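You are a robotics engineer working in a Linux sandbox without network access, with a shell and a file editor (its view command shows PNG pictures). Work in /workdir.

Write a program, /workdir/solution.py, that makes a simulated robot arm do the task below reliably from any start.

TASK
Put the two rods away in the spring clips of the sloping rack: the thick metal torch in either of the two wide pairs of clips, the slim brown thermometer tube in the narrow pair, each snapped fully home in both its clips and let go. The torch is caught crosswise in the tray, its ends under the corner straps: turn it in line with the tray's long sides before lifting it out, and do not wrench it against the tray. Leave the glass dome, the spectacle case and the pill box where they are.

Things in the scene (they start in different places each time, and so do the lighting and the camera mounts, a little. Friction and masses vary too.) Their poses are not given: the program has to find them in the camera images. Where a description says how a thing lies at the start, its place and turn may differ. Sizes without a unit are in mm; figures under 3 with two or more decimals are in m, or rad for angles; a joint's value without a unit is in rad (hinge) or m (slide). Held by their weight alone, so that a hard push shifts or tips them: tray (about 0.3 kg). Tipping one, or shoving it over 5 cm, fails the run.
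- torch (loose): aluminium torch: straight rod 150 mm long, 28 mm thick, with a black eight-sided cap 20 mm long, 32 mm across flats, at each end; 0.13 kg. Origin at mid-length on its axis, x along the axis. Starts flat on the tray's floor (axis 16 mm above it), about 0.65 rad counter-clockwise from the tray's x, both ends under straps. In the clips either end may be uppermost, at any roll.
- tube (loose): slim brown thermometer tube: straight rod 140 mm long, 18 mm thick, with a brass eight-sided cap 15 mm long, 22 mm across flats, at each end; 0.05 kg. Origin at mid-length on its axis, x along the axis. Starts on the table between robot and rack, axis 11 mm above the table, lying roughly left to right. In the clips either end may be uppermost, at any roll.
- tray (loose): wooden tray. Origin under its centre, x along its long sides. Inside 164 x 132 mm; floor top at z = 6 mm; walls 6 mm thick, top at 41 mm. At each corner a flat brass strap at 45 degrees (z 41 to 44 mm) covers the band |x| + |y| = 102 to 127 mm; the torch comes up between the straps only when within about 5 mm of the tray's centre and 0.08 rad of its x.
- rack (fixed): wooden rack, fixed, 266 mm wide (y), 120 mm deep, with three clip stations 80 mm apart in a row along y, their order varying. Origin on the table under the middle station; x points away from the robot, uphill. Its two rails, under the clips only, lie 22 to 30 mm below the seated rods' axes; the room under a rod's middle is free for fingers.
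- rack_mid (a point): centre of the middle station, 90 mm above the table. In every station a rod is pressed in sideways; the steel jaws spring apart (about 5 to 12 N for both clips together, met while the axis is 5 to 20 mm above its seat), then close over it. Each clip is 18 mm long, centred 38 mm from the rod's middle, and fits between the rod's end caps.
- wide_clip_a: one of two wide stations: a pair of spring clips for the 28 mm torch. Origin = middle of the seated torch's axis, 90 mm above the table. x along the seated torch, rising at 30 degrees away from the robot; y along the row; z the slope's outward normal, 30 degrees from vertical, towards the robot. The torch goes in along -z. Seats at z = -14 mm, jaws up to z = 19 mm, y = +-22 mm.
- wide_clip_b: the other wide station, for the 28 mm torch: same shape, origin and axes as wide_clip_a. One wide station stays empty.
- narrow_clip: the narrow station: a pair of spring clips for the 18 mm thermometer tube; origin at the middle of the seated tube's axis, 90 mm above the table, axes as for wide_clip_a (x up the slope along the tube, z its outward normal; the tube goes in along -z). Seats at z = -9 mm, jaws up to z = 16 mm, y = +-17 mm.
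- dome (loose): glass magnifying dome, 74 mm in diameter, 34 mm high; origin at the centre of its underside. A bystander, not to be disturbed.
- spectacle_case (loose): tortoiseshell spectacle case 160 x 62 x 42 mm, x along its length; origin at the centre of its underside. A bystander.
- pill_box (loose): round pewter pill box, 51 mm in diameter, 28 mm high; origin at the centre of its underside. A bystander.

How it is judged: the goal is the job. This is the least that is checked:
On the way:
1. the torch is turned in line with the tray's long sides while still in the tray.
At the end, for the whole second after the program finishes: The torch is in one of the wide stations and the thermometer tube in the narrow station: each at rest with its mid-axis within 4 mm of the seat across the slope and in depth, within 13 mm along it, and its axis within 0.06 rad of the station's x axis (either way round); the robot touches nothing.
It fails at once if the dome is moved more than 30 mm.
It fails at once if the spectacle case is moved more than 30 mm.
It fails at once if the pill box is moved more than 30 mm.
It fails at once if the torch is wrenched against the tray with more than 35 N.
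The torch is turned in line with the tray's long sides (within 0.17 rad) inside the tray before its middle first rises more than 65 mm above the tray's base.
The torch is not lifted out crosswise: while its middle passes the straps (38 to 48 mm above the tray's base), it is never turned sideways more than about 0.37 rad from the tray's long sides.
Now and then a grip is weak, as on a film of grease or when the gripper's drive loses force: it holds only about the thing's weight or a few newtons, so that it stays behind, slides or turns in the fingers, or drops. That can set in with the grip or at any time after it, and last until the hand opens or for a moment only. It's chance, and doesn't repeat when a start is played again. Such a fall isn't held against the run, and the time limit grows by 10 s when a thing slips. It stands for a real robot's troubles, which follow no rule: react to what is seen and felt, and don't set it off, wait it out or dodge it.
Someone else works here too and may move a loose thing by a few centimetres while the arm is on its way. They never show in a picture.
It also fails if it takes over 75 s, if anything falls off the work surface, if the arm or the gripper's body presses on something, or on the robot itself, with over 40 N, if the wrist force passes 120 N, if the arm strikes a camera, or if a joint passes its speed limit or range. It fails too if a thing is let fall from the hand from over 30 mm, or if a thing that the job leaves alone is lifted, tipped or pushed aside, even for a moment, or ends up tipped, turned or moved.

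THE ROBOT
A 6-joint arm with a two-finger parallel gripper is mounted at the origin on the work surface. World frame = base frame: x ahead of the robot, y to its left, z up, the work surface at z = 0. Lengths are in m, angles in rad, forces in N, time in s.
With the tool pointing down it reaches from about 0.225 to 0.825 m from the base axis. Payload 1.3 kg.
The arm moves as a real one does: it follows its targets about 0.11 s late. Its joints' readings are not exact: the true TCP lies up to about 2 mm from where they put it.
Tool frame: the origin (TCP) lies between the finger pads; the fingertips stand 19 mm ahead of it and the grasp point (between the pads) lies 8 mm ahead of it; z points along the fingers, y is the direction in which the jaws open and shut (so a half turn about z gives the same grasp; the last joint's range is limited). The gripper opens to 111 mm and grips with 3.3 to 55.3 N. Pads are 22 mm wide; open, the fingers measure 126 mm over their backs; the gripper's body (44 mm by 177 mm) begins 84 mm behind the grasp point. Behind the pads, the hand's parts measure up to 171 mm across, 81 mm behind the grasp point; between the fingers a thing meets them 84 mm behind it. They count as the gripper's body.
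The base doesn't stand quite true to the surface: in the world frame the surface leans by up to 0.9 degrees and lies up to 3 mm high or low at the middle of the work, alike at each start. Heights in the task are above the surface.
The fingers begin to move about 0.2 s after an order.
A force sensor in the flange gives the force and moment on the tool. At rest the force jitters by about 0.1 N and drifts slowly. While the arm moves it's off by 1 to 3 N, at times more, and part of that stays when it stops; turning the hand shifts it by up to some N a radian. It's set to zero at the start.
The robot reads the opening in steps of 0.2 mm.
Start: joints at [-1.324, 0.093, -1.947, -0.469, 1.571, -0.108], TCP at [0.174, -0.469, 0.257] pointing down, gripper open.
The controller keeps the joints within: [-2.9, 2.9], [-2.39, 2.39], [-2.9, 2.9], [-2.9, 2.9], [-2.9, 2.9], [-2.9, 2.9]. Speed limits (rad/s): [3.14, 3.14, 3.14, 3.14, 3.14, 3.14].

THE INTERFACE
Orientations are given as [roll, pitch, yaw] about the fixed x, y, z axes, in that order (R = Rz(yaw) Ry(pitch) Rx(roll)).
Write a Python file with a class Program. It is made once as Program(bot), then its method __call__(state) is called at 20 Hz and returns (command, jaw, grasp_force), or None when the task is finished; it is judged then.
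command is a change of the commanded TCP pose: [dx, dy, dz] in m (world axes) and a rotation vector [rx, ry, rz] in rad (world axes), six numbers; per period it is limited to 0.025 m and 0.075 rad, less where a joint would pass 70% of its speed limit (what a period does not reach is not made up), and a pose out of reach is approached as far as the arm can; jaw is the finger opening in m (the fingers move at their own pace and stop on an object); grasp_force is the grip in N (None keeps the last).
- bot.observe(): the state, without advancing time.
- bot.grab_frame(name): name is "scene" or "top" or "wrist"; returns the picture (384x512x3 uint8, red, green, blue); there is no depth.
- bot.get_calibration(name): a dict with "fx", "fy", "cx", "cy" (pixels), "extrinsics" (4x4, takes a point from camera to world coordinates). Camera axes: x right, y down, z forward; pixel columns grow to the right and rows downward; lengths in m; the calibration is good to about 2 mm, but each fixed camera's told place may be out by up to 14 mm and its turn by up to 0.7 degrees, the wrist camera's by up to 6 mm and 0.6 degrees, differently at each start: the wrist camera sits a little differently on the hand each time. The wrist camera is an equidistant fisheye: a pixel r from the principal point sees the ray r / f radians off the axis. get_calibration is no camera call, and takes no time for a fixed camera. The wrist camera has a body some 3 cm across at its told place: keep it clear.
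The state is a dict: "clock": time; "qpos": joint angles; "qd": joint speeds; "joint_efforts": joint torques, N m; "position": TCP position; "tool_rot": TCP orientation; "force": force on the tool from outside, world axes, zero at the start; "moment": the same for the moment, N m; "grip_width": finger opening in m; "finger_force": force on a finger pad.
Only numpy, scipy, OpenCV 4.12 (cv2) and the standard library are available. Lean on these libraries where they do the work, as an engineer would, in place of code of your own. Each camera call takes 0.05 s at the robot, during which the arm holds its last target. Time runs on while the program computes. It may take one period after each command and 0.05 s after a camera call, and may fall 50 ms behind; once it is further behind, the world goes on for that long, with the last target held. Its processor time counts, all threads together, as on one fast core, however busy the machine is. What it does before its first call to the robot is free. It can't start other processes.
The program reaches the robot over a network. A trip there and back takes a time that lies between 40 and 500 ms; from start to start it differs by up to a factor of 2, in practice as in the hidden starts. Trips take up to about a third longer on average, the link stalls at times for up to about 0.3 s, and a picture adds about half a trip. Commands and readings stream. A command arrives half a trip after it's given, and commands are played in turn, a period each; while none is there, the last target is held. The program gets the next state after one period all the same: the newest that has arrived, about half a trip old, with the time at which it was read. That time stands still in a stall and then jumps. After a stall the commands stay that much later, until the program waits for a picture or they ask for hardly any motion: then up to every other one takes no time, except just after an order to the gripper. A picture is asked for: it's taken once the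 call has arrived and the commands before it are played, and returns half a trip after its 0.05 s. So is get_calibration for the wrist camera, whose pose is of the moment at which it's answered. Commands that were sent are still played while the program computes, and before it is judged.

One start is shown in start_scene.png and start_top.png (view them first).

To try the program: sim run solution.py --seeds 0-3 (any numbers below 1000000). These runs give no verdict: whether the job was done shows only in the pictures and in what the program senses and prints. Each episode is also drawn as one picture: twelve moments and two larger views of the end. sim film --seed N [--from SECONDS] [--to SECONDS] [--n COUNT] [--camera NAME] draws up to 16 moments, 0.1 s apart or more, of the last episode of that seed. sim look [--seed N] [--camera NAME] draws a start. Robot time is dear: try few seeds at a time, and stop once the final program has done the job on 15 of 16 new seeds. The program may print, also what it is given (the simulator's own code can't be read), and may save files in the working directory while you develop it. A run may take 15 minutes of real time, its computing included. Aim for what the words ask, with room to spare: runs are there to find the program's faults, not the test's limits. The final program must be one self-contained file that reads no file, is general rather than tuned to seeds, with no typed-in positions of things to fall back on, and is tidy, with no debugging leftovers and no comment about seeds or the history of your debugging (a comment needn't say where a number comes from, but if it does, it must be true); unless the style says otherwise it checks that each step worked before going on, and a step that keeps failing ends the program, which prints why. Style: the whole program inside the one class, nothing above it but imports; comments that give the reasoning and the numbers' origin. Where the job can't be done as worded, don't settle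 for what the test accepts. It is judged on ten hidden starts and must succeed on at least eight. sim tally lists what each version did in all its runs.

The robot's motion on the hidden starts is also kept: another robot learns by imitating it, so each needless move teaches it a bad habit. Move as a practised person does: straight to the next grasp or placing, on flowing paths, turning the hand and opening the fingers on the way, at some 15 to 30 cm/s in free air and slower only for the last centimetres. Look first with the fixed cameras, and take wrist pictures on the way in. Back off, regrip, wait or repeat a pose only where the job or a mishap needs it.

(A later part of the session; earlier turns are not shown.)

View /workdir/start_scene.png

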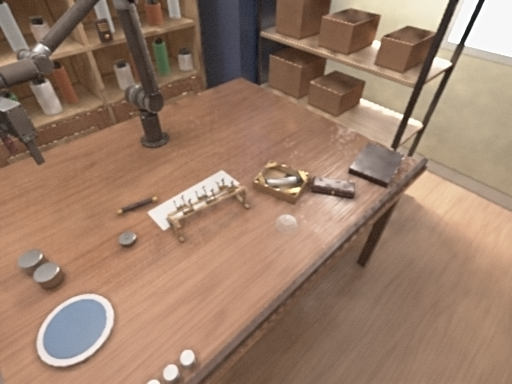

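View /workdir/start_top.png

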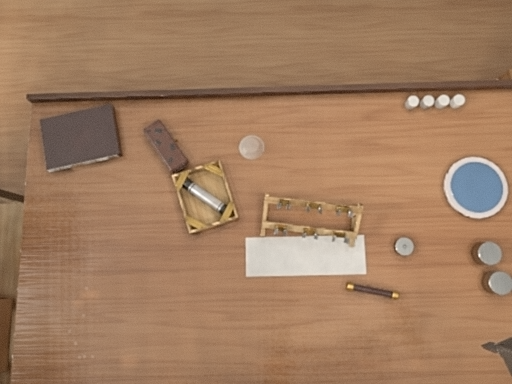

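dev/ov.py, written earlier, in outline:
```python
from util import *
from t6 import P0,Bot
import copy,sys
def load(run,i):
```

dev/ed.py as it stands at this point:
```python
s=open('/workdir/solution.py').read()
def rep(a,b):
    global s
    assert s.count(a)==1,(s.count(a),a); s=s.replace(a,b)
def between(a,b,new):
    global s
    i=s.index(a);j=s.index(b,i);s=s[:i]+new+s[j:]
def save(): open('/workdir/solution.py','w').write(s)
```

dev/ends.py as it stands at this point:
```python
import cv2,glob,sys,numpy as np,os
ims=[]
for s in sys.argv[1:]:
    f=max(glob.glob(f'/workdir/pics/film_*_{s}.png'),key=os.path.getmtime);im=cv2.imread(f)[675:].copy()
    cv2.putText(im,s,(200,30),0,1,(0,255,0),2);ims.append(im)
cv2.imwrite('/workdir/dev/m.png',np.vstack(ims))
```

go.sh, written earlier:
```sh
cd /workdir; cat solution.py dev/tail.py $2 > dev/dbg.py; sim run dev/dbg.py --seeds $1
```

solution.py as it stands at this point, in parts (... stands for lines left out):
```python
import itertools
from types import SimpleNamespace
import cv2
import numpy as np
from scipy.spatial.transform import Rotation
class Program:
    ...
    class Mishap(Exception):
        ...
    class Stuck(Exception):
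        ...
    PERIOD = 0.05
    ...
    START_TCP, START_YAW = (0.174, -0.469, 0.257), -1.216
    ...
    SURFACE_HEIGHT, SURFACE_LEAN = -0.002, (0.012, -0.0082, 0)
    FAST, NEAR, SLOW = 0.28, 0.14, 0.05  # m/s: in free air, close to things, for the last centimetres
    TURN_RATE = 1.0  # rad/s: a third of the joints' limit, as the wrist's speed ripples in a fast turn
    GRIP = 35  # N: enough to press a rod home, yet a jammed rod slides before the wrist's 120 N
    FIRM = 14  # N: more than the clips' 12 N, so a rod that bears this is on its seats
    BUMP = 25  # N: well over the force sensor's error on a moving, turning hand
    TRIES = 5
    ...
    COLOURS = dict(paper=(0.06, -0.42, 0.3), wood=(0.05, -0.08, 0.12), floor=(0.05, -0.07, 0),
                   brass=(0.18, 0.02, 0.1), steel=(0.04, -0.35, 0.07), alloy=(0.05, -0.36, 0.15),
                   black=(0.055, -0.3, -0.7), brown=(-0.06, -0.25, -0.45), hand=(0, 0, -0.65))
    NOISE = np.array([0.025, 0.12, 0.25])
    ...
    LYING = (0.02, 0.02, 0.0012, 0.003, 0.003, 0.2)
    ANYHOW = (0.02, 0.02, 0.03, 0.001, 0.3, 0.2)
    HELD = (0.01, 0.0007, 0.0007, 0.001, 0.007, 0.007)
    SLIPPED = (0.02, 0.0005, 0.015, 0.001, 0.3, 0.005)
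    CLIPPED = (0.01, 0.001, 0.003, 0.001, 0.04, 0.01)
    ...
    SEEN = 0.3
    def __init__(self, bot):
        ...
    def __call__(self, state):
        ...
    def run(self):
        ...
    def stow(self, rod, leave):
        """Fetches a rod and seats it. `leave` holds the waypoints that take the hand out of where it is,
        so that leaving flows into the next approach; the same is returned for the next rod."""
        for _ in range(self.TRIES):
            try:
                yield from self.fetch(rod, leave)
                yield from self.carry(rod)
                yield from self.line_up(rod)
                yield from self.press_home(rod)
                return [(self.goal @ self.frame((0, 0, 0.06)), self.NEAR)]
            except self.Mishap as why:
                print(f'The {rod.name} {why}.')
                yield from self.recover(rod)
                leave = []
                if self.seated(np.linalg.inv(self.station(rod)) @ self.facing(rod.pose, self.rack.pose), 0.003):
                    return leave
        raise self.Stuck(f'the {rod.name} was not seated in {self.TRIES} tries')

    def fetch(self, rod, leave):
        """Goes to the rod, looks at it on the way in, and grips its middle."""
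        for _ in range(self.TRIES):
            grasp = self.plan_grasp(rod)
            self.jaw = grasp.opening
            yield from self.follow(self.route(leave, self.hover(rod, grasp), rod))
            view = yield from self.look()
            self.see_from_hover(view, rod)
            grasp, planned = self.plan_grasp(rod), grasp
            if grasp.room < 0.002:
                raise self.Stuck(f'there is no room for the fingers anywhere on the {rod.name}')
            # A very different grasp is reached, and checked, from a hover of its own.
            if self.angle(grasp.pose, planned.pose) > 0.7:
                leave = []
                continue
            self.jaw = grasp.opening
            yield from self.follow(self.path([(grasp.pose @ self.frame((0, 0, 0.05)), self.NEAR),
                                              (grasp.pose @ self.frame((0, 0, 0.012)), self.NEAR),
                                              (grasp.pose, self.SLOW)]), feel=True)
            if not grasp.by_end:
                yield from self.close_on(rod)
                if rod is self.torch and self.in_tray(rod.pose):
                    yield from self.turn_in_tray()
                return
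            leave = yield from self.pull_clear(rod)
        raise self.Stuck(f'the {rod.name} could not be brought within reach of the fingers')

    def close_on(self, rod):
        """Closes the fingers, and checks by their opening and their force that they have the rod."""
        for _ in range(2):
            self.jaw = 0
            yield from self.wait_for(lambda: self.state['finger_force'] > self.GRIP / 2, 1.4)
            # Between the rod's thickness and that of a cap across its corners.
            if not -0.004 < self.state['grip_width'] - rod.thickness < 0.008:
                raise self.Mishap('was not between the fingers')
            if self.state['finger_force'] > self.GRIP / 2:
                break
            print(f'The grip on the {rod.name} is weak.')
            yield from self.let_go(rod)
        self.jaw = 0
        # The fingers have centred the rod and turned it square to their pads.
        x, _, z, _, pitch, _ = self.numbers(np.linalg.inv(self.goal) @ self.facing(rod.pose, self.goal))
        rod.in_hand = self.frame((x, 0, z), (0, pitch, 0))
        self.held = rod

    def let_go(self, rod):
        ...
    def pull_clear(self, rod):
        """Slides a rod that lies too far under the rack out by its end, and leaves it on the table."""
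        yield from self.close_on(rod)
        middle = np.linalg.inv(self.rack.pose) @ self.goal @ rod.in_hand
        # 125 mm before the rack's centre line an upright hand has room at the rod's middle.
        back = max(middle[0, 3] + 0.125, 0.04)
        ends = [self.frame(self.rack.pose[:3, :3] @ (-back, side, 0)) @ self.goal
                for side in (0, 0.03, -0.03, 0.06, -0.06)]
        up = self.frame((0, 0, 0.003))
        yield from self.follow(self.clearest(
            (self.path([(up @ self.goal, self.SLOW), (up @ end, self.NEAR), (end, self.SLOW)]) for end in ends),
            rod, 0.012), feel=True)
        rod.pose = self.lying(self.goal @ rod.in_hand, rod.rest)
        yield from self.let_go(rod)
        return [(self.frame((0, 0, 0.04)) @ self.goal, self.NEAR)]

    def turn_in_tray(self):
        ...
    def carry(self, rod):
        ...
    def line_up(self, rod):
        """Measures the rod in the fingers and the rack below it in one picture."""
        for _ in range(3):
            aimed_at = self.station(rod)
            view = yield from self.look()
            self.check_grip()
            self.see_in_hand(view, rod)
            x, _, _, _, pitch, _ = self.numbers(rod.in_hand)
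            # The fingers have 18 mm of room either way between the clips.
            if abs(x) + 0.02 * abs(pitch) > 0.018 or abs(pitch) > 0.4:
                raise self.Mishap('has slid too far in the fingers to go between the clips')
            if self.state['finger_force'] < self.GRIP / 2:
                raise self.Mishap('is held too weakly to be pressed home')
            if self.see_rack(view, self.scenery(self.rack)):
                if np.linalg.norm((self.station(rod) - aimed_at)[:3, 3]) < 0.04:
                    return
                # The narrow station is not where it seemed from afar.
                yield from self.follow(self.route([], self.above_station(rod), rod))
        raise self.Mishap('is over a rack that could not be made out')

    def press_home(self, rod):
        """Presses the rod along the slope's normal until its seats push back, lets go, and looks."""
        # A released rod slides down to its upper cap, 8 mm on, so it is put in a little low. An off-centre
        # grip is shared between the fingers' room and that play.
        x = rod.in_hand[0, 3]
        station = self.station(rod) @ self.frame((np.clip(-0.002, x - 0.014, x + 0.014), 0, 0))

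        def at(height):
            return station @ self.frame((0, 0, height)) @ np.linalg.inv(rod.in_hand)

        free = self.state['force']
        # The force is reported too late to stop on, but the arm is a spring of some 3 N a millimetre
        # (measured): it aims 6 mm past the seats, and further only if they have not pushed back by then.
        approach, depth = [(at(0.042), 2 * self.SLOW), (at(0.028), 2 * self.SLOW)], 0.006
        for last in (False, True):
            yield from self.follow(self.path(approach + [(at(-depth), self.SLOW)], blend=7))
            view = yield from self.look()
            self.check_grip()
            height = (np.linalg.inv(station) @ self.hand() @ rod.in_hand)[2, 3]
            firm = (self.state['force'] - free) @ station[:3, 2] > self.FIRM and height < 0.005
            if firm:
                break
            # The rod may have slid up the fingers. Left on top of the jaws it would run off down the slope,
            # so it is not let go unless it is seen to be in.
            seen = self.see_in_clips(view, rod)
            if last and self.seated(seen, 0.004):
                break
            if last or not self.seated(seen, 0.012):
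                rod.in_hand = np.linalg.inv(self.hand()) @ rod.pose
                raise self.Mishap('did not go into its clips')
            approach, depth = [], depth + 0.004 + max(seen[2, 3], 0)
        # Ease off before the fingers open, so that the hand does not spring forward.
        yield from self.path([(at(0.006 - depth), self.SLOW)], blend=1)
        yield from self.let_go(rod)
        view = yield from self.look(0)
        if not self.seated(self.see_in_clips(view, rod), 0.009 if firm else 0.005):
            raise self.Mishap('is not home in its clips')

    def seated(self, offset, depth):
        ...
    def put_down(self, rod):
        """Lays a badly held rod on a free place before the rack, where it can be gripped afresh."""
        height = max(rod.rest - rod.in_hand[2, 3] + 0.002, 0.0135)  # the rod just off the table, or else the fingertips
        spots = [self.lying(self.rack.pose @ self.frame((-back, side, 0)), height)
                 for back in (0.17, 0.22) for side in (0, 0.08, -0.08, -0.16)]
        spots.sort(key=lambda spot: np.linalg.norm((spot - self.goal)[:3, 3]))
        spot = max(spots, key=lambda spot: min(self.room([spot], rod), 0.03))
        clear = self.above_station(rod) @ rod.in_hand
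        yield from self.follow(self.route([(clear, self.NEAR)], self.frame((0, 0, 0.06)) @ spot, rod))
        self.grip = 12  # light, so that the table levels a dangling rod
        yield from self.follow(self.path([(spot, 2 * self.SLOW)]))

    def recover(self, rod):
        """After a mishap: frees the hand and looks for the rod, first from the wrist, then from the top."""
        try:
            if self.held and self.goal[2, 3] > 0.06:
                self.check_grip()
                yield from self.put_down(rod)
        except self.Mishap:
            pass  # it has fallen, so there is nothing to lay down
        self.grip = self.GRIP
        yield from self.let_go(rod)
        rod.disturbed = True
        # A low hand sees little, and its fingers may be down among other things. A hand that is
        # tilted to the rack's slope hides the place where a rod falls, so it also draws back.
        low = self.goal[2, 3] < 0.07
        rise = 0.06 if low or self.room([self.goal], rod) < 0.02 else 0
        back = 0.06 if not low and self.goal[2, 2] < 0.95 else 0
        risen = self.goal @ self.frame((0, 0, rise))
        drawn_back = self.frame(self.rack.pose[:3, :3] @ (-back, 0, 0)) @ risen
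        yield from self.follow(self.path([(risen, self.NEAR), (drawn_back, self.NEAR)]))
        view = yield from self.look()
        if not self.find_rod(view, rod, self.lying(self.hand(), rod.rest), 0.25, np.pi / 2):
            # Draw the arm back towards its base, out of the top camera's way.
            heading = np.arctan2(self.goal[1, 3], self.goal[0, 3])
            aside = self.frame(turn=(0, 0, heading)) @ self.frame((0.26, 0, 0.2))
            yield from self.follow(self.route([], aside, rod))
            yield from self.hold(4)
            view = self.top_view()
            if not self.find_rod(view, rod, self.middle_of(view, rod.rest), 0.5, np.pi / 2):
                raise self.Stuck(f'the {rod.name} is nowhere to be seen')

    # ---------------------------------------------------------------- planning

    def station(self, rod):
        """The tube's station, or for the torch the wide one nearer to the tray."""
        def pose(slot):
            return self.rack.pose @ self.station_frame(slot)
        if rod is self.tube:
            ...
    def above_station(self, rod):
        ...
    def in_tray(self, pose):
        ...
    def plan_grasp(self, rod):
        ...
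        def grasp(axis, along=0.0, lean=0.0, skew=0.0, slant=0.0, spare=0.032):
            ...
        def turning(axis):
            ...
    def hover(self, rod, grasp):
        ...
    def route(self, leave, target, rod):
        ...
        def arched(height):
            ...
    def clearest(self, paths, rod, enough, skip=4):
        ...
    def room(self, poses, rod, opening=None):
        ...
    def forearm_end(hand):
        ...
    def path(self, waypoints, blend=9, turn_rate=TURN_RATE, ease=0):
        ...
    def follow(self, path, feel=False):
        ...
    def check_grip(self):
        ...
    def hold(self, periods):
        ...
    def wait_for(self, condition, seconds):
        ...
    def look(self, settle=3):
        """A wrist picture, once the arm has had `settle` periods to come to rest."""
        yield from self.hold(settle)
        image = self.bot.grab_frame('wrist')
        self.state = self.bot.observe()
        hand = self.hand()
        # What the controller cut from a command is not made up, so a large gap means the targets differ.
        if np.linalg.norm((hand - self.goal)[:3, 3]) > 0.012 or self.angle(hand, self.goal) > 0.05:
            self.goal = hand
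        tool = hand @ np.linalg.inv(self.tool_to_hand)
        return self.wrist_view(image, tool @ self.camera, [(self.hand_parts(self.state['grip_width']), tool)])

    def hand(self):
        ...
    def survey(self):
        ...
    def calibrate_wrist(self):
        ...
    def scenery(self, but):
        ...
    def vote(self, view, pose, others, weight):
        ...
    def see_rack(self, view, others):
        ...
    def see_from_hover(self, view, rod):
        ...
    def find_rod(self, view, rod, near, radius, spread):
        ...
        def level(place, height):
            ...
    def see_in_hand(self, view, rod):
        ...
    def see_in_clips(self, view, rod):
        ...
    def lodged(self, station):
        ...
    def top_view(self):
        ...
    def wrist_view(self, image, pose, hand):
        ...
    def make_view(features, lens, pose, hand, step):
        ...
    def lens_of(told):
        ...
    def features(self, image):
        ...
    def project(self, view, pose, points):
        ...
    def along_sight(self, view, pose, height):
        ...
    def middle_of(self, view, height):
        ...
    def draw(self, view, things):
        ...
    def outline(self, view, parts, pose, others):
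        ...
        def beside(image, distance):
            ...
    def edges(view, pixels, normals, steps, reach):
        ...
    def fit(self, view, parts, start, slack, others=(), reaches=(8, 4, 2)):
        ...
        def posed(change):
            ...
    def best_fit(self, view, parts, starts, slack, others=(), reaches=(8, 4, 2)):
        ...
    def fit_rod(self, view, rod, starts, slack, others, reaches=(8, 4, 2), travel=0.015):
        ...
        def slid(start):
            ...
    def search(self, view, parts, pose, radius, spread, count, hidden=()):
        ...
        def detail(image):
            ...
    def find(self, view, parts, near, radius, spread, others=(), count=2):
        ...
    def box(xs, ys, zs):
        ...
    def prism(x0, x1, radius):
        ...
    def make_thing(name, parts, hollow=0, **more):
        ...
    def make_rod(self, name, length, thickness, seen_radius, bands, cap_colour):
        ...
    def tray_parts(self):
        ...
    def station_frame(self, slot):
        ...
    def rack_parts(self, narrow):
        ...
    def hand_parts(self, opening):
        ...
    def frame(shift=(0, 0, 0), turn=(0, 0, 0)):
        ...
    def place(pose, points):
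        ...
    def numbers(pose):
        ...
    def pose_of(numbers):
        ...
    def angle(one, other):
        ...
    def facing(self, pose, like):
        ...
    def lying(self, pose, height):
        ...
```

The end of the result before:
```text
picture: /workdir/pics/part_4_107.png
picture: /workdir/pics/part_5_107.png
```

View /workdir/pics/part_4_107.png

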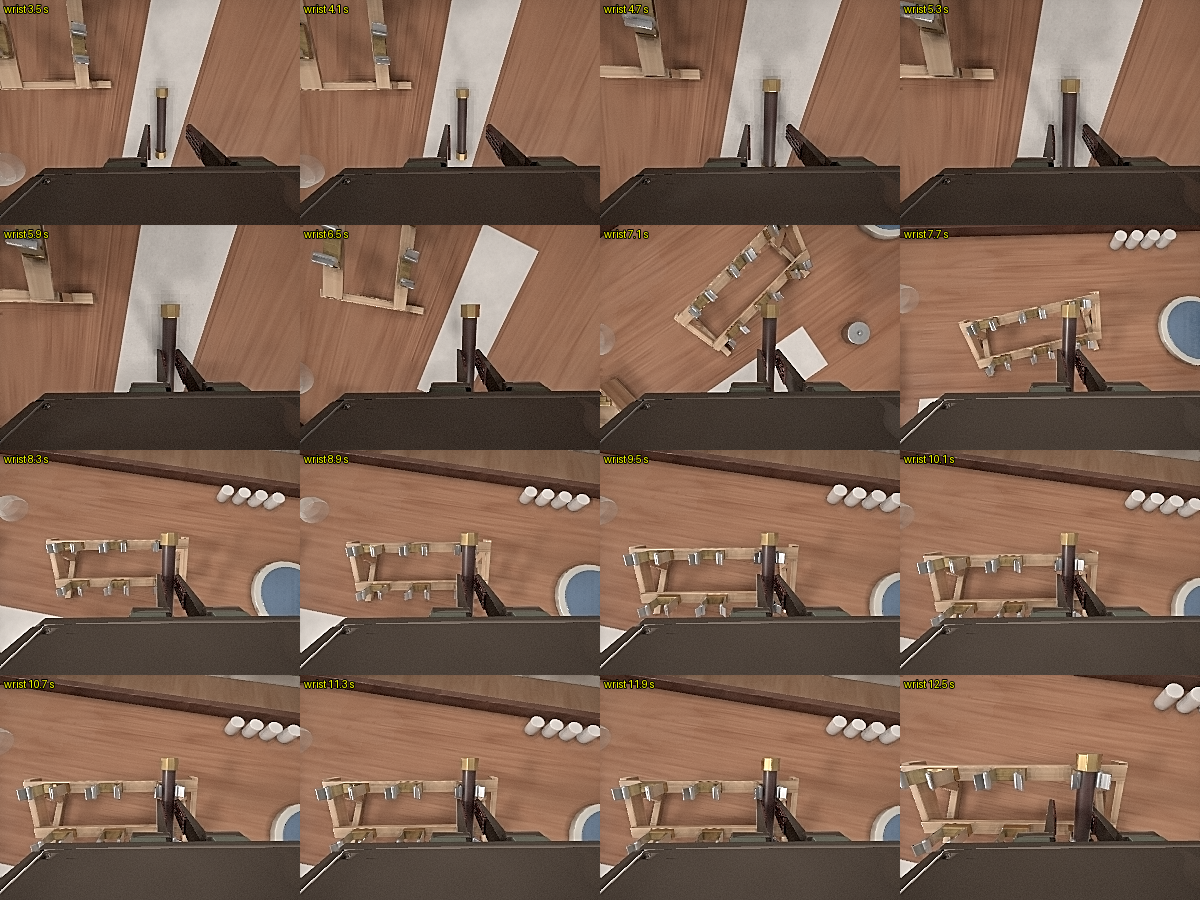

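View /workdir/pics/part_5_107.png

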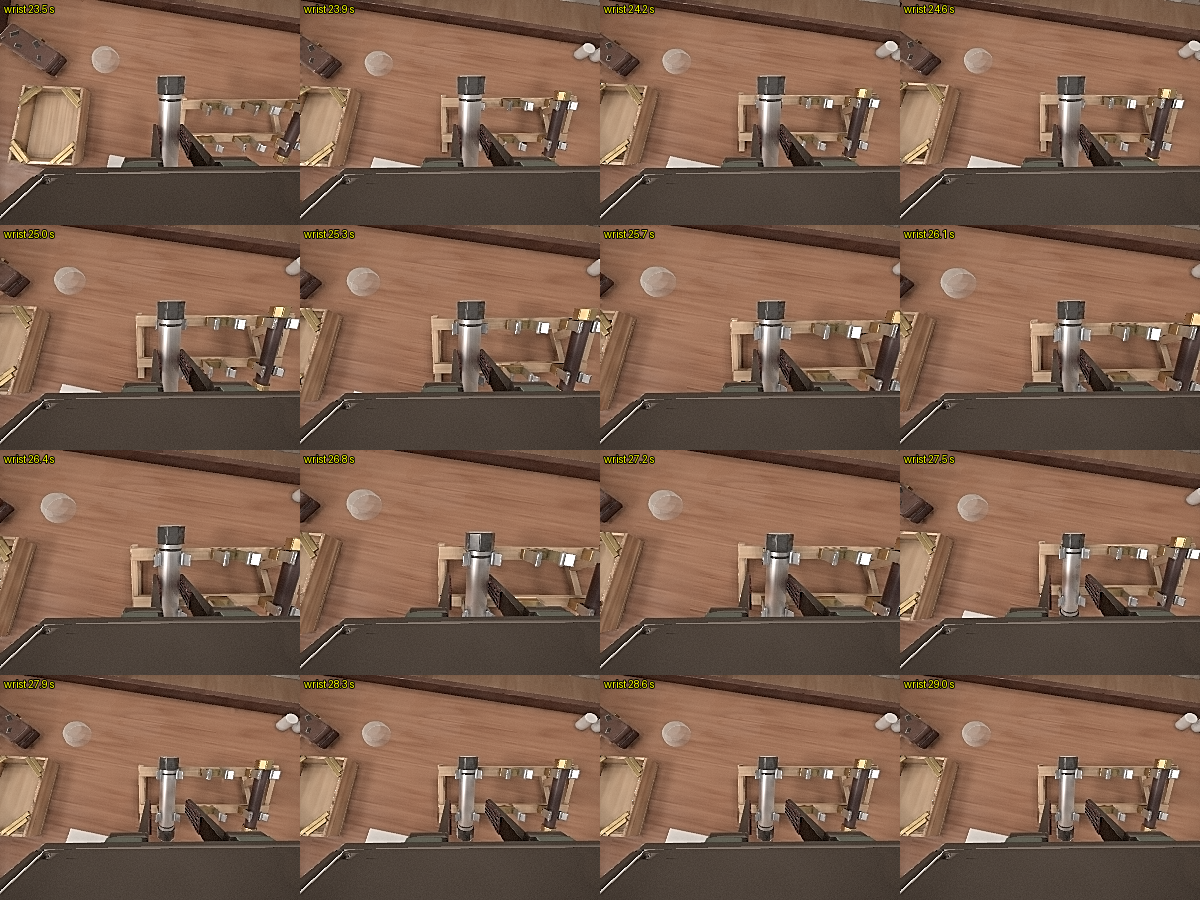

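```bash
cd /workdir && bash dev/go.sh 107
```

```text
seed 107: ran (25.3 s, 0.83 s of it while the program computed)
  peaks (forces smoothed over 0.04 s; joint_speed as a share of its limit): {'wrist_N': 24.87, 'joint_speed': 0.4}
  printed:
    0.44 survey rack (603.8 -200.2 0.6 | 0.010 -0.010 0.194) -1 tube (425.1 -32.3 12.1 | 0.011 0.010 -1.353) tray (539.9 218.9 5.0 | 0.011 -0.010 0.141) [0.84, 0.54, 0.48, 0.68, 0.0]
    3.64 hover#1 tube (424.3 -15.6 12.0 | 0.000 0.010 -1.357) [0.66, 0.77] rack (604.9 -188.9 0.9 | 0.010 -0.010 0.184)
    5.42 closed 0.0174 30.3 (0.0 0.0 -3.1 | 0.000 0.000 0.000)
    8.42 inhand#2 (0.8 0.1 -3.0 | -0.000 -0.002 -0.003) [0.77, 0.68] [0.68]
    8.42 rack True (607.0 -182.9 2.5 | 0.013 -0.010 0.194) [0.62, 0.53, 0.53] {-1: 3.16, 0: 2.91, 1: 2.74}
    10.12 press [-4.6  5.5 17.5] goal z -6.0 (-1.0 -4.4 -0.1 | -0.010 -0.008 -0.007) 35
    10.88 clips#4 (-10.6 -0.4 0.3 | -0.000 0.012 -0.002) [0.54]
    14.11 hover#5 torch (538.0 232.9 27.6 | -0.000 -0.014 0.814) [0.61, 0.6] tray (537.7 235.4 5.6 | 0.011 -0.009 0.135)
    15.86 closed 0.0275 30.9 (0.0 0.0 0.0 | 0.000 0.000 0.000)
    17.61 turned (-0.9 -1.1 22.7 | -0.006 -0.000 0.003) tray moved (0.3 -0.6 -0.2 | 0.001 0.000 -0.001) [0.53, 0.63, 0.61, 0.61]
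    20.56 inhand#8 (-0.2 -0.1 0.0 | 0.000 -0.001 -0.003) [0.61, 0.64] [0.64]
    20.56 rack True (605.1 -184.4 -0.0 | 0.011 -0.010 0.187) [0.62, 0.51, 0.58] {-1: 4.4, 0: 3.94, 1: 3.91}
    22.26 press [-6.1  2.9 24.3] goal z -6.0 (2.0 -3.6 1.3 | -0.013 -0.019 -0.004) 35
    23.00 clips#10 (-10.2 -0.2 0.6 | -0.000 0.011 -0.007) [0.59]
    Both rods are seated in their clips.
    saved 61_18
seed 107 drawn, picture: /workdir/pics/film_46_107.png
1 run
```

```bash
cd /workdir/dev && cat t12.py; cat t6.py | head -30
```

```text
from ov import *
import glob,time
for f in sorted(glob.glob('data/run_*')):
    r=f[9:-4];d=L('run_'+r);print(r,end=': ')
    for i,p in enumerate(d['pics'][1:],1):
        st=p['state'];H=pose(st)@P.tool_to_hand
        if p['things']['rack'] is None: continue
        P.narrow=p['narrow'];P.rack=P.racks[P.narrow];P.rack.pose=p['things']['rack'];P.tray.pose=p['things']['tray']
        for rod in (P.tube,P.torch):
            o=pr(np.linalg.inv(P.station(rod))@H)
            if np.linalg.norm(o[:2])<20 and abs(o[4])<.15 and o[2]<70:
                _,v=load(r,i);sc=[];fr=P.fit_rod
                def w(*a): x=fr(*a);sc.append(round(float(x[1]),2));return x
                P.fit_rod=w;t=time.time()
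                try:
                    if o[2]<30: q=P.see_in_clips(v,rod);k='C'
                    elif p['in_hand'] is not None: rod.in_hand=p['in_hand'];P.see_in_hand(v,rod);q=np.linalg.inv(p['in_hand'])@rod.in_hand;k='H'
                    else: rod.disturbed=True;P.find_rod(v,rod,P.lying(H,rod.rest),.25,np.pi/2);q=np.linalg.inv(P.station(rod))@P.facing(rod.pose,P.rack.pose);k='F'
                    print(f'\n   {k}{i} {rod.name}',pr(q)[[0,1,2,4]].round(2),sc,round(time.time()-t,2),end='')
                except P.Mishap: print('\n   MISS',i,rod.name,sc,end='')
                del P.fit_rod
    print()
from util import *; import sys,time; sys.path.insert(0,'..')
from solution import Program
import copy
cal=dict(L('s0')['top'][1]);cal['extrinsics']=cal['extrinsics'].copy();cal['extrinsics'][:3,3]=np.mean([L(f's{s}')['top'][1]['extrinsics'][:3,3] for s in range(12)],0)
class Bot:
    def __init__(s,n):
        s.d=L(f's{n%12}')
        if n>=12: s.d['top']=(cv2.imread(f'looks/{n}.png')[...,::-1].copy(),cal)
    def grab_frame(s,c): return s.d[c][0]
    def get_calibration(s,c): return s.d[c][1]
    def observe(s): return s.d['state']
P0=Program(None);P0.steps=None
if __name__=='__main__':
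  for n in (map(int,sys.argv[1:]) if sys.argv[1:] else range(92)):
    P=copy.deepcopy(P0);P.bot=Bot(n);t=time.process_time()
    try: P.survey()
    except P.Stuck as e: print(n,e);continue
    t1=time.process_time();g=P.plan_grasp(P.tube);P.jaw=g.opening;h=P.hover(P.tube,g);path=P.route([],h,P.tube);t2=time.process_time()
    I=np.linalg.inv(P.rack.pose);g2=P.plan_grasp(P.torch)
    print(n,round(t1-t,2),round(t2-t1,2),P.narrow,'tube',pr(I@P.tube.pose)[[0,1,5]].round(2),'pill',None if P.pill_box.pose is None else pr(P.pill_box.pose)[:2].round(),'grasp',pr(np.linalg.inv(P.facing(P.tube.pose,g.pose))@g.pose).round(2),round(g.room*1e3,1),'END' if g.by_end else '',round(h[2,3],3),round(P.room(path,P.tube),3),round(g2.room,3),(P.camera[:3,3]*1e3).round(1) if n<12 else '')
```

```bash
cd /workdir/dev && cat > t13.py <<'EOF'
from ov import *
import glob,time
for f in sorted(glob.glob('data/run_*')):
    r=f[9:-4];d=L('run_'+r)
    for i,p in enumerate(d['pics'][1:],1):
        st=p['state'];H=pose(st)@P.tool_to_hand
        if p['things']['rack'] is None or p['in_hand'] is None: continue
        P.narrow=p['narrow'];P.rack=P.racks[P.narrow];P.rack.pose=p['things']['rack'];P.tray.pose=p['things']['tray']
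        for rod in (P.tube,P.torch):
            o=pr(np.linalg.inv(P.station(rod))@H)
            if np.linalg.norm(o[:2])<20 and abs(o[4])<.15 and o[2]<30:
                _,v=load(r,i);sc=[];fr=P.fit_rod
                def w(*a): x=fr(*a);sc.append(round(float(x[1]),2));return x
                P.fit_rod=w
                try: q=pr(P.see_in_clips(v,rod))[[0,1,2,4]].round(2)
                except P.Mishap: q='MISS'
                rod.in_hand=p['in_hand'];P.see_in_hand(v,rod);h=pr(np.linalg.inv(p['in_hand'])@rod.in_hand)[[0,1,2,4]].round(2)
                print(r,i,rod.name,'clips',q,'hand',h,sc)
                del P.fit_rod
EOF
python3 t13.py
```

```text
55_16 3 tube clips [ 1.39 -0.55  1.   -0.01] hand [ 0.11  0.24 -0.   -0.  ] [0.41, 0.41, 0.42]
55_16 9 torch clips [ 3.86 -0.55  1.9  -0.  ] hand [ 0.46 -0.03  0.04  0.  ] [0.65, 0.64]
61_18 3 tube clips [ 1.33 -1.    0.86 -0.02] hand [ 0.02  0.02  0.04 -0.  ] [0.66, 0.62]
61_18 9 torch clips [ 2.35 -0.88  1.44 -0.  ] hand [ 0.32 -0.02  0.01  0.  ] [0.68, 0.68]
65_21 3 tube clips [ 2.55 -0.3  -0.   -0.02] hand [ 0.09  0.09 -0.02 -0.  ] [0.56, 0.56]
65_21 9 torch clips [ 3.81 -0.2   0.86 -0.  ] hand [ 0.38 -0.05  0.03  0.  ] [0.52, 0.51]
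66_12 3 tube clips [-1.3   0.81 16.96 -0.02] hand [ 0.07 -0.22 21.77 -0.04] [0.62, 0.21, 0.64]
66_12 7 tube clips [ 1.46 -0.31  0.06 -0.02] hand [-0.16 -0.1   0.04 -0.  ] [0.57, 0.56]
66_12 14 torch clips [-1.96 -0.47 18.45 -0.01] hand [ 0.04 -0.05 23.17 -0.01] [0.63, 0.26, 0.65]
66_12 18 torch clips [ 1.7  -1.36  0.55  0.  ] hand [ 0.39 -0.01 -0.06  0.  ] [0.7, 0.71]
67_6 3 tube clips [ 2.8  -0.85  1.34 -0.02] hand [ 0.39  0.1   0.03 -0.  ] [0.5, 0.49, 0.52]
67_6 12 torch clips [ 4.79 -0.45  1.09 -0.  ] hand [ 0.43 -0.07 -0.01  0.  ] [0.48, 0.48, 0.48]
```

```bash
cd /workdir/dev && cat > e7.py <<'EOF'
from ed import *
between("        # What the controller cut from a command is not made up","        tool = hand @ np.linalg.inv(self.tool_to_hand)\n        return self.wrist_view",
"""        # What the controller cut from a command is not made up. So a large gap means that its target differs
        # from ours, unless something is pushing the hand back.
        gap = np.linalg.norm((hand - self.goal)[:3, 3]) > 0.012 or self.angle(hand, self.goal) > 0.05
        if gap and np.linalg.norm(self.state['force']) < self.FIRM:
            self.goal = hand
""")
between("        # The force is reported too late to stop on","        yield from self.let_go(rod)\n        view = yield from self.look(0)",
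"""        # The force is reported too late to stop on, but the arm is a spring of some 3 N a millimetre
        # (measured): it aims 7 mm past the seats, and further only if they have not pushed back by then.
        approach, depth = [(at(0.042), 2 * self.SLOW), (at(0.028), 2 * self.SLOW)], 0.007
        for second in (False, True):
            yield from self.follow(self.path(approach + [(at(-depth), self.SLOW)], blend=7))
            view = yield from self.look()
            self.check_grip()
            height = (np.linalg.inv(station) @ self.hand() @ rod.in_hand)[2, 3]
            pushed_back = (self.state['force'] - free) @ station[:3, 2] > self.FIRM
            firm = pushed_back and height < 0.005
            if firm:
                break
            # The rod may have slid up the fingers, or caught on a jaw. Left on top of the jaws it would run off
            # down the slope, so it is not let go unless it is seen to be in.
            seen, final = self.see_in_clips(view, rod), second or pushed_back
            if not self.seated(seen, 0.004 if final else 0.012):
                rod.in_hand = np.linalg.inv(self.hand()) @ rod.pose
                raise self.Mishap('did not go into its clips')
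            if final:
                break
            approach, depth = [], depth + 0.003 + max(seen[2, 3], 0)
        # Ease off to where the hand is before the fingers open, so that it does not spring forward.
        yield from self.path([(at(height), self.SLOW)], blend=1)
""")
rep("""        for _ in range(2):
            self.jaw = 0
""","""        for _ in range(2):
            # Readings come late: those of a grip just given up must not pass for the new one's.
            yield from self.wait_for(lambda: self.state['grip_width'] > rod.thickness + 0.008, 1.0)
            self.jaw = 0
""")
save()
EOF
python3 e7.py; sed -n 150,172p ../solution.py
```

```text
        for _ in range(2):
            # Readings come late: those of a grip just given up must not pass for the new one's.
            yield from self.wait_for(lambda: self.state['grip_width'] > rod.thickness + 0.008, 1.0)
            self.jaw = 0
            yield from self.wait_for(lambda: self.state['finger_force'] > self.GRIP / 2, 1.4)
            # Between the rod's thickness and that of a cap across its corners.
            if not -0.004 < self.state['grip_width'] - rod.thickness < 0.008:
                raise self.Mishap('was not between the fingers')
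            if self.state['finger_force'] > self.GRIP / 2:
                break
            print(f'The grip on the {rod.name} is weak.')
            yield from self.let_go(rod)
        self.jaw = 0
        # The fingers have centred the rod and turned it square to their pads.
        x, _, z, _, pitch, _ = self.numbers(np.linalg.inv(self.goal) @ self.facing(rod.pose, self.goal))
        rod.in_hand = self.frame((x, 0, z), (0, pitch, 0))
        self.held = rod

    def let_go(self, rod):
        self.held = None
        self.jaw = rod.thickness + 0.02
        yield from self.hold(8)  # the fingers start 0.2 s after the order, and take about as long again
```

```bash
cd /workdir/dev && cat > e8.py <<'EOF'
from ed import *
rep("""        for _ in range(2):
            # Readings come late""","""        for _ in range(3):
            # Readings come late""")
rep("""            yield from self.let_go(rod)
        self.jaw = 0
        # The fingers have centred""","""            yield from self.let_go(rod)
        else:
            raise self.Mishap('could not be gripped firmly')
        # The fingers have centred""")
save()
EOF
python3 e8.py; cat > f.py <<'EOF'
_L=Program
class Program(_L):
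    FIRM=25   # makes the first press of the tube count as too light
EOF
bash go.sh 107 dev/f.py
```

```text
seed 107: ran (26.33 s, 0.96 s of it while the program computed)
  peaks (forces smoothed over 0.04 s; joint_speed as a share of its limit): {'wrist_N': 30.47, 'joint_speed': 0.4}
  printed:
    0.44 survey rack (603.8 -200.2 0.6 | 0.010 -0.010 0.194) -1 tube (425.1 -32.3 12.1 | 0.011 0.010 -1.353) tray (539.9 218.9 5.0 | 0.011 -0.010 0.141) [0.84, 0.54, 0.48, 0.68, 0.0]
    3.67 hover#1 tube (424.4 -15.7 12.1 | -0.000 0.010 -1.357) [0.67, 0.76] rack (604.8 -188.9 0.8 | 0.010 -0.010 0.184)
    5.46 closed 0.0174 30.3 (0.0 0.0 -3.1 | 0.000 0.000 0.000)
    8.45 inhand#2 (0.9 0.0 -3.0 | -0.000 -0.002 -0.002) [0.76, 0.69] [0.69]
    8.45 rack True (607.1 -182.9 2.6 | 0.013 -0.011 0.194) [0.63, 0.53, 0.54] {-1: 3.21, 0: 2.97, 1: 2.75}
    10.16 press [-5.2  5.6 19.8] goal z -7.0 (-0.5 -4.9 -0.1 | -0.012 -0.010 -0.008) 35
    10.16 clips#3 (1.8 -1.4 1.2 | 0.000 -0.021 -0.007) [0.69]
    10.97 press [-7.   9.1 28.5] goal z -11.2 (4.0 -5.5 -0.2 | -0.014 -0.028 -0.006) 35
    11.82 clips#5 (-10.8 -0.2 0.4 | -0.000 0.009 -0.003) [0.67]
    15.06 hover#6 torch (538.0 233.0 27.5 | 0.000 -0.014 0.815) [0.62, 0.6] tray (537.7 235.5 5.7 | 0.011 -0.009 0.135)
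    16.82 closed 0.0275 30.9 (-0.0 0.0 0.0 | 0.000 0.000 0.000)
    18.57 turned (-1.0 -0.8 22.7 | -0.005 0.000 0.004) tray moved (0.2 -0.7 -0.2 | 0.001 0.000 -0.001) [0.53, 0.63, 0.62, 0.61]
    21.51 inhand#9 (-0.2 -0.1 0.0 | 0.000 -0.001 -0.003) [0.61, 0.64] [0.64]
    21.51 rack True (605.0 -184.8 -0.1 | 0.011 -0.010 0.188) [0.62, 0.53, 0.59] {-1: 4.46, 0: 4.02, 1: 3.92}
    23.22 press [-6.2  4.1 25.3] goal z -7.0 (2.8 -3.8 1.1 | -0.014 -0.023 -0.005) 35
    24.02 clips#11 (-10.3 -0.2 0.6 | -0.000 0.014 -0.006) [0.62]
    Both rods are seated in their clips.
    saved 61_18
seed 107 drawn, picture: /workdir/pics/film_47_107.png
1 run
```

```bash
cd /workdir && sim run solution.py --seeds 108-111 && python3 dev/ends.py 108 109 110 111
```

View /workdir/dev/m.png

```text
seed 108: ran (34.13 s, 1.97 s of it while the program computed)
  peaks (forces smoothed over 0.04 s; joint_speed as a share of its limit): {'wrist_N': 25.66, 'joint_speed': 0.42}; upsets: ['tube was moved 27 mm at 2.6 s']
  printed:
    The tube is held too weakly to be pressed home.
    Both rods are seated in their clips.
seed 109: ran (37.66 s, 1.46 s of it while the program computed)
  peaks (forces smoothed over 0.04 s; joint_speed as a share of its limit): {'wrist_N': 23.91, 'joint_speed': 0.36}
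  printed:
    The tube is held too weakly to be pressed home.
    The tube slipped out of the fingers.
    Both rods are seated in their clips.
seed 110: ran (24.37 s, 0.9 s of it while the program computed)
  peaks (forces smoothed over 0.04 s; joint_speed as a share of its limit): {'wrist_N': 23.13, 'joint_speed': 0.37}
  printed:
    Both rods are seated in their clips.
seed 111: ran (29.2 s, 1.84 s of it while the program computed)
  peaks (forces smoothed over 0.04 s; joint_speed as a share of its limit): {'wrist_N': 26.09, 'joint_speed': 0.29}
  printed:
    The tube slipped out of the fingers.
    Both rods are seated in their clips.
seed 108 drawn, picture: /workdir/pics/film_51_108.png
seed 109 drawn, picture: /workdir/pics/film_51_109.png
seed 110 drawn, picture: /workdir/pics/film_51_110.png
seed 111 drawn, picture: /workdir/pics/film_51_111.png
4 run
```

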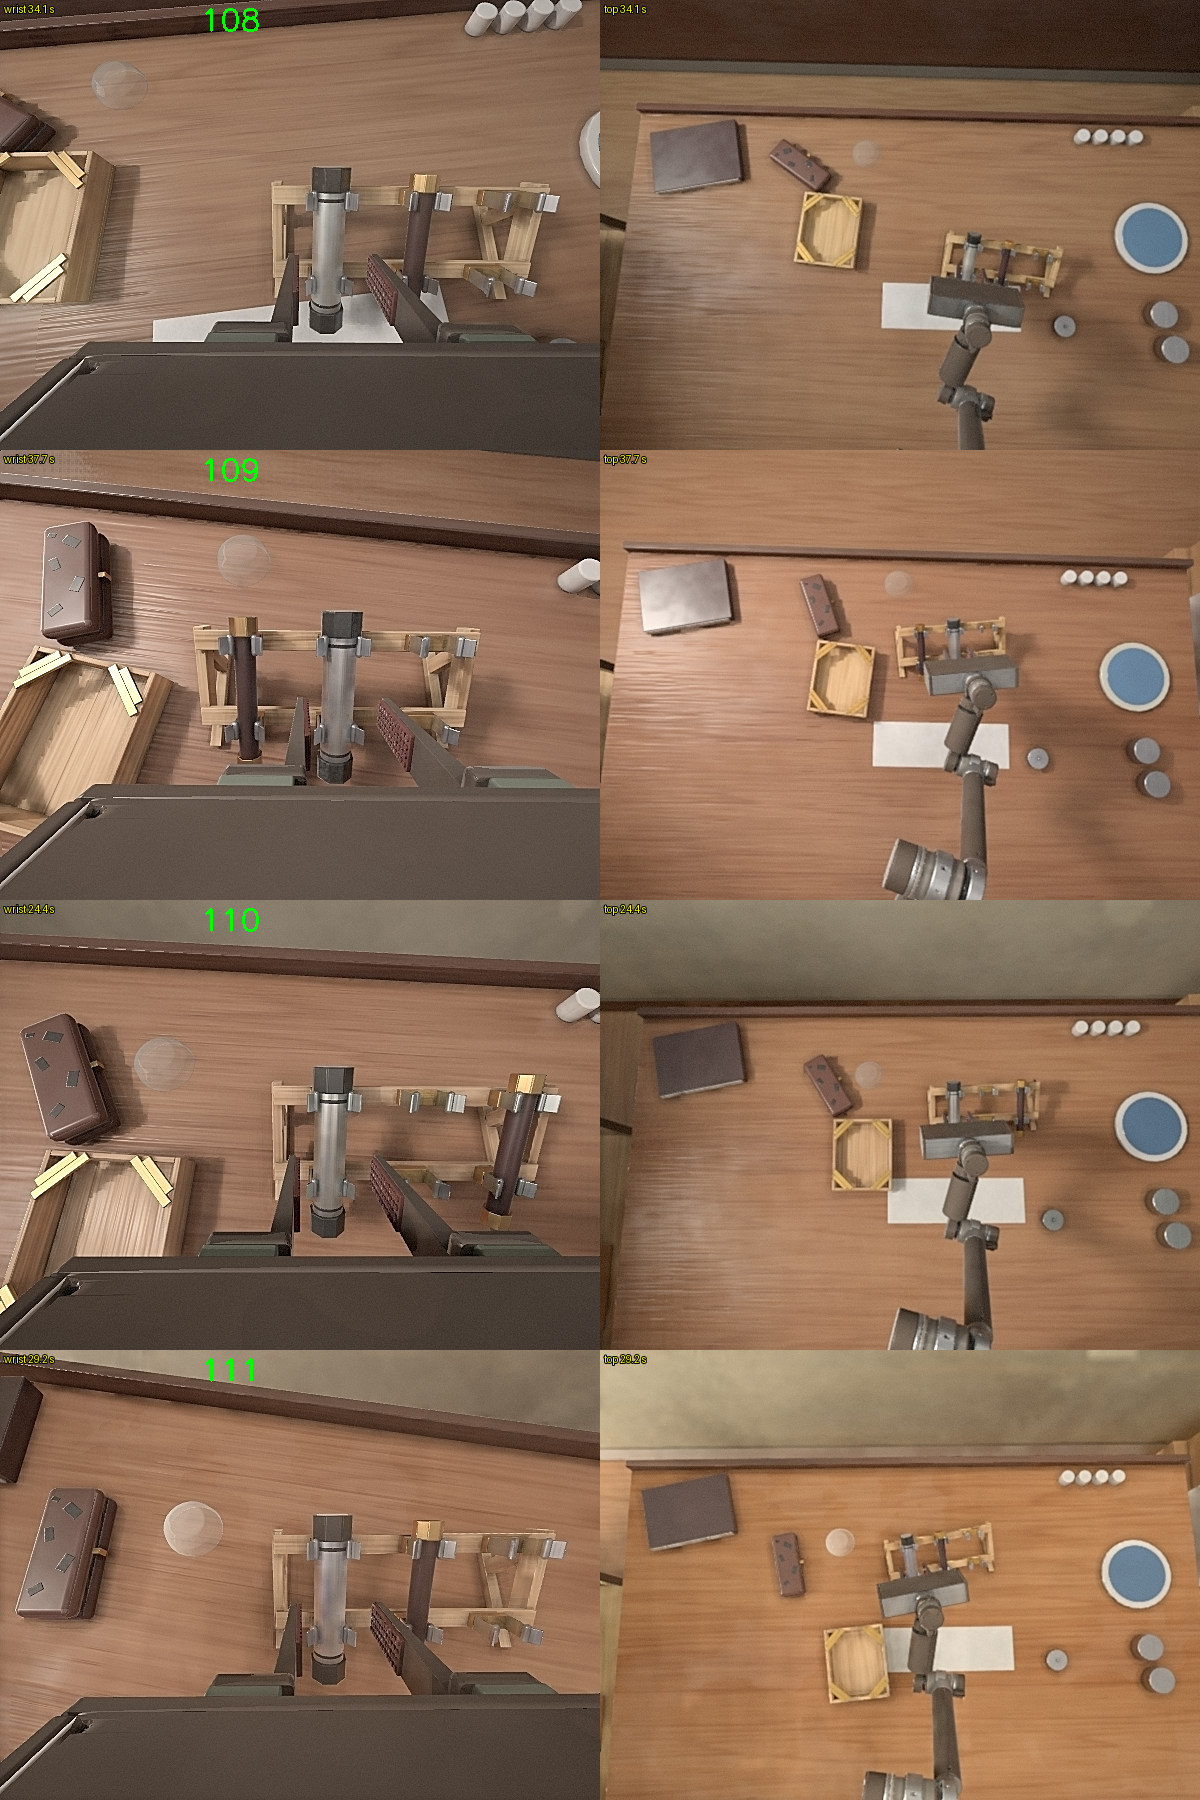

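```bash
cd /workdir && sim film --seed 109 --from 5 --to 20 --n 16 --camera wrist; sim tally | tail -1
```

View /workdir/pics/part_6_109.png

```text
picture: /workdir/pics/part_6_109.png
version 25, solution.py as it stands: 4 runs, on seeds 108-111; peak wrist force 26 N, highest fall 1 mm, largest shift of a thing to be left alone 0 mm
```

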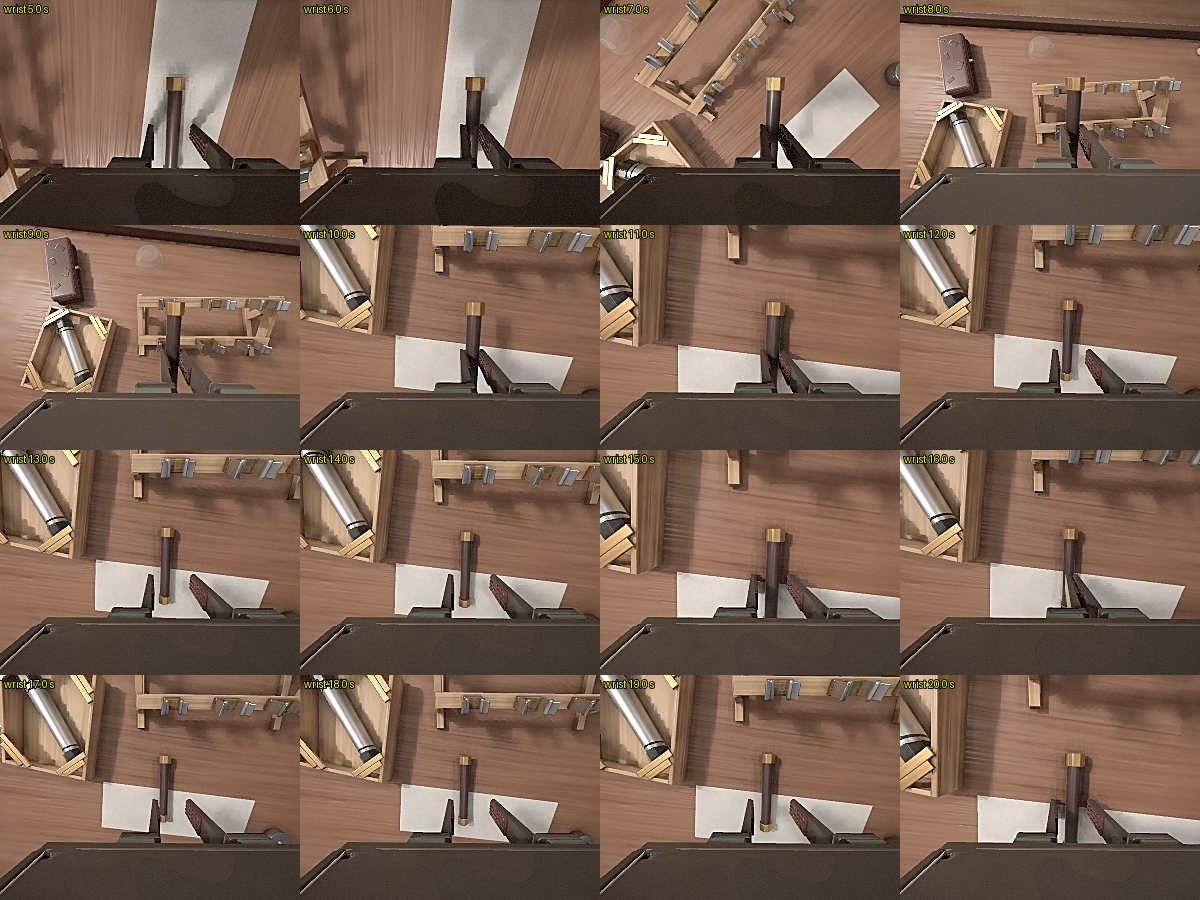

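```bash
cd /workdir/dev && cat > e9.py <<'EOF'
from ed import *
rep("""        for _ in range(self.TRIES):
            try:
                yield from self.fetch(rod, leave)
""","""        just_seen = False
        for _ in range(self.TRIES):
            try:
                yield from self.fetch(rod, leave, just_seen)
""")
rep("""                yield from self.recover(rod)
""","""                just_seen = yield from self.recover(rod)
""")
between("    def fetch(self, rod, leave):","            grasp, planned = self.plan_grasp(rod), grasp",
'''    def fetch(self, rod, leave, just_seen):
        """Goes to the rod and grips its middle. It looks on the way in, unless it has just seen the rod
        from nearly the same place."""
        def descent(grasp):
            return self.path([(grasp.pose @ self.frame((0, 0, 0.05)), self.NEAR),
                              (grasp.pose @ self.frame((0, 0, 0.012)), self.NEAR), (grasp.pose, self.SLOW)])

        for _ in range(self.TRIES):
            grasp = self.plan_grasp(rod)
            self.jaw = grasp.opening
            hover = self.hover(rod, grasp)
            near = np.linalg.norm((hover - self.goal)[:3, 3]) < 0.06 and self.angle(hover, self.goal) < 0.5
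            if not (just_seen and near and self.room(descent(grasp)[::2], rod) > 0.005):
                yield from self.follow(self.route(leave, hover, rod))
                view = yield from self.look()
                self.see_from_hover(view, rod)
            just_seen = False
''')
between("            yield from self.follow(self.path([(grasp.pose @ self.frame((0, 0, 0.05)), self.NEAR),","            if not grasp.by_end:",
"""            yield from self.follow(descent(grasp), feel=True)
""")
rep("""        for _ in range(3):
            aimed_at = self.station(rod)
""","""        for _ in range(self.TRIES):
            aimed_at = self.station(rod)
""")
rep("""                raise self.Mishap('is held too weakly to be pressed home')
            if self.see_rack(""","""                print(f'The {rod.name} is held too weakly to be pressed home: laying it down to grip it afresh.')
                yield from self.put_down(rod)
                yield from self.close_on(rod)
                yield from self.carry(rod)
            elif self.see_rack(""")
rep("raise self.Mishap('is over a rack that could not be made out')","raise self.Mishap('could not be lined up with its clips')")
rep("""        height = max(rod.rest - rod.in_hand[2, 3] + 0.002, 0.0135)  # the rod just off the table, or else the fingertips
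""","""        height = max(rod.rest - rod.in_hand[2, 3], 0.0135)  # the rod on the table, or the fingertips just off it
""")
rep("""        yield from self.follow(self.path([(spot, 2 * self.SLOW)]))
""","""        yield from self.follow(self.path([(spot @ self.frame((0, 0, 0.012)), self.NEAR), (spot, self.SLOW)]))
        rod.pose = self.lying(spot @ rod.in_hand, rod.rest)
        yield from self.let_go(rod)
""")
rep("""        self.jaw = rod.thickness + 0.02
        yield from self.hold(8)  # the fingers start 0.2 s after the order, and take about as long again
""","""        self.jaw = rod.thickness + 0.02
        yield from self.hold(8)  # the fingers start 0.2 s after the order, and take about as long again
        self.grip = self.GRIP
""")
between('        """After a mishap: frees the hand','        rod.disturbed = True',
'''        """After a mishap: frees the hand and looks for the rod, first from the wrist, then from the top.
        Returns whether the wrist camera saw it."""
        try:
            if self.held and self.goal[2, 3] > 0.06:
                self.check_grip()
                yield from self.put_down(rod)
        except self.Mishap:
            pass  # it has fallen, so there is nothing to lay down
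        if self.jaw == 0:
            yield from self.let_go(rod)
''')
between("        if not self.find_rod(view, rod, self.lying(self.hand(), rod.rest), 0.25","    # ---------------------------------------------------------------- planning",
"""        if self.find_rod(view, rod, self.lying(self.hand(), rod.rest), 0.25, np.pi / 2):
            return True
        # Draw the arm back towards its base, out of the top camera's way.
        heading = np.arctan2(self.goal[1, 3], self.goal[0, 3])
        aside = self.frame(turn=(0, 0, heading)) @ self.frame((0.26, 0, 0.2))
        yield from self.follow(self.route([], aside, rod))
        yield from self.hold(4)
        view = self.top_view()
        if not self.find_rod(view, rod, self.middle_of(view, rod.rest), 0.5, np.pi / 2):
            raise self.Stuck(f'the {rod.name} is nowhere to be seen')
        return False

""")
save()
EOF
python3 e9.py && sed -i 's/yield from super().recover(rod);s.p(\(.*\))$/r=yield from super().recover(rod);s.p(\1);return r/' tail.py && tail -2 tail.py; awk 'length>120' ../solution.py
mk(){ (echo "FAULTS=$1"; cat inj.py) > f.py; }; mk "[('tube','carry',1.2,'weak'),('torch','carry',0.0,'drop')]"; bash go.sh 110 dev/f.py
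```

```text
    def recover(s,rod):
        s.p('lost at',_f(s.hand()),s.state['finger_force']);r=yield from super().recover(rod);s.p('again#%d'%(len(s.pics)-1),_f(rod.pose),s.sc);return r
seed 110: ran (29.27 s, 0.9 s of it while the program computed)
  peaks (forces smoothed over 0.04 s; joint_speed as a share of its limit): {'wrist_N': 22.3, 'joint_speed': 0.37}
  printed:
    0.37 survey rack (629.8 -149.2 1.4 | 0.012 -0.009 0.054) -1 tube (512.1 -47.8 12.6 | 0.011 0.010 -1.356) tray (521.6 146.2 4.0 | 0.012 -0.008 -0.007) [0.86, 0.47, 0.49, 0.68, 0.0]
    3.72 hover#1 tube (534.0 -39.2 12.6 | 0.000 0.010 -1.364) [0.5, 0.53] rack (653.2 -149.1 2.2 | 0.012 -0.009 0.052)
    5.56 closed 0.0172 35.0 (0.0 0.0 -3.1 | 0.000 0.000 0.000)
    6.71 INJECT weak
    8.43 inhand#2 (1.9 0.3 -3.2 | 0.000 -0.001 -0.001) [0.52, 0.69] [0.69]
    The tube is held too weakly to be pressed home: laying it down to grip it afresh.
    11.47 closed 0.0174 35.5 (1.9 0.0 -3.2 | 0.000 0.000 0.000)
    13.39 inhand#3 (1.8 0.5 -3.2 | 0.000 -0.001 -0.000) [0.69, 0.68] [0.68]
    13.39 rack True (654.2 -147.5 1.2 | 0.012 -0.009 0.056) [0.56, 0.48, 0.47] {-1: 2.67, 0: 2.37, 1: 2.33}
    15.06 press [-4.8  5.5 21.8] goal z -7.0 (3.1 -2.8 0.5 | 0.004 -0.023 -0.003) 35
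    15.82 clips#5 (-10.7 -0.4 -0.2 | -0.000 0.009 -0.003) [0.59]
    18.61 hover#6 torch (544.1 153.9 26.1 | 0.000 -0.014 0.664) [0.58, 0.62] tray (545.3 152.7 3.7 | 0.011 -0.009 0.001)
    20.40 closed 0.0273 35.0 (-0.0 0.0 -0.0 | 0.000 0.000 0.000)
    22.03 turned (-1.5 1.4 23.0 | -0.002 0.001 0.004) tray moved (0.1 0.0 0.0 | 0.000 0.001 -0.001) [0.53, 0.65, 0.59, 0.66]
    24.55 inhand#9 (0.6 0.1 -8.3 | 0.000 -0.006 -0.001) [0.22, 0.11] [0.42, 0.63]
    24.55 rack True (654.0 -146.5 0.0 | 0.011 -0.008 0.058) [0.55, 0.46, 0.49] {-1: 3.77, 0: 3.28, 1: 3.31}
    26.23 press [-4.9  0.6 23.3] goal z -7.0 (5.2 -2.8 0.8 | -0.008 -0.024 -0.005) 35
    27.00 clips#11 (-9.7 -0.0 0.9 | -0.000 0.009 -0.003) [0.49]
    Both rods are seated in their clips.
    saved 65_15
seed 110 drawn, picture: /workdir/pics/film_52_110.png
1 run
```

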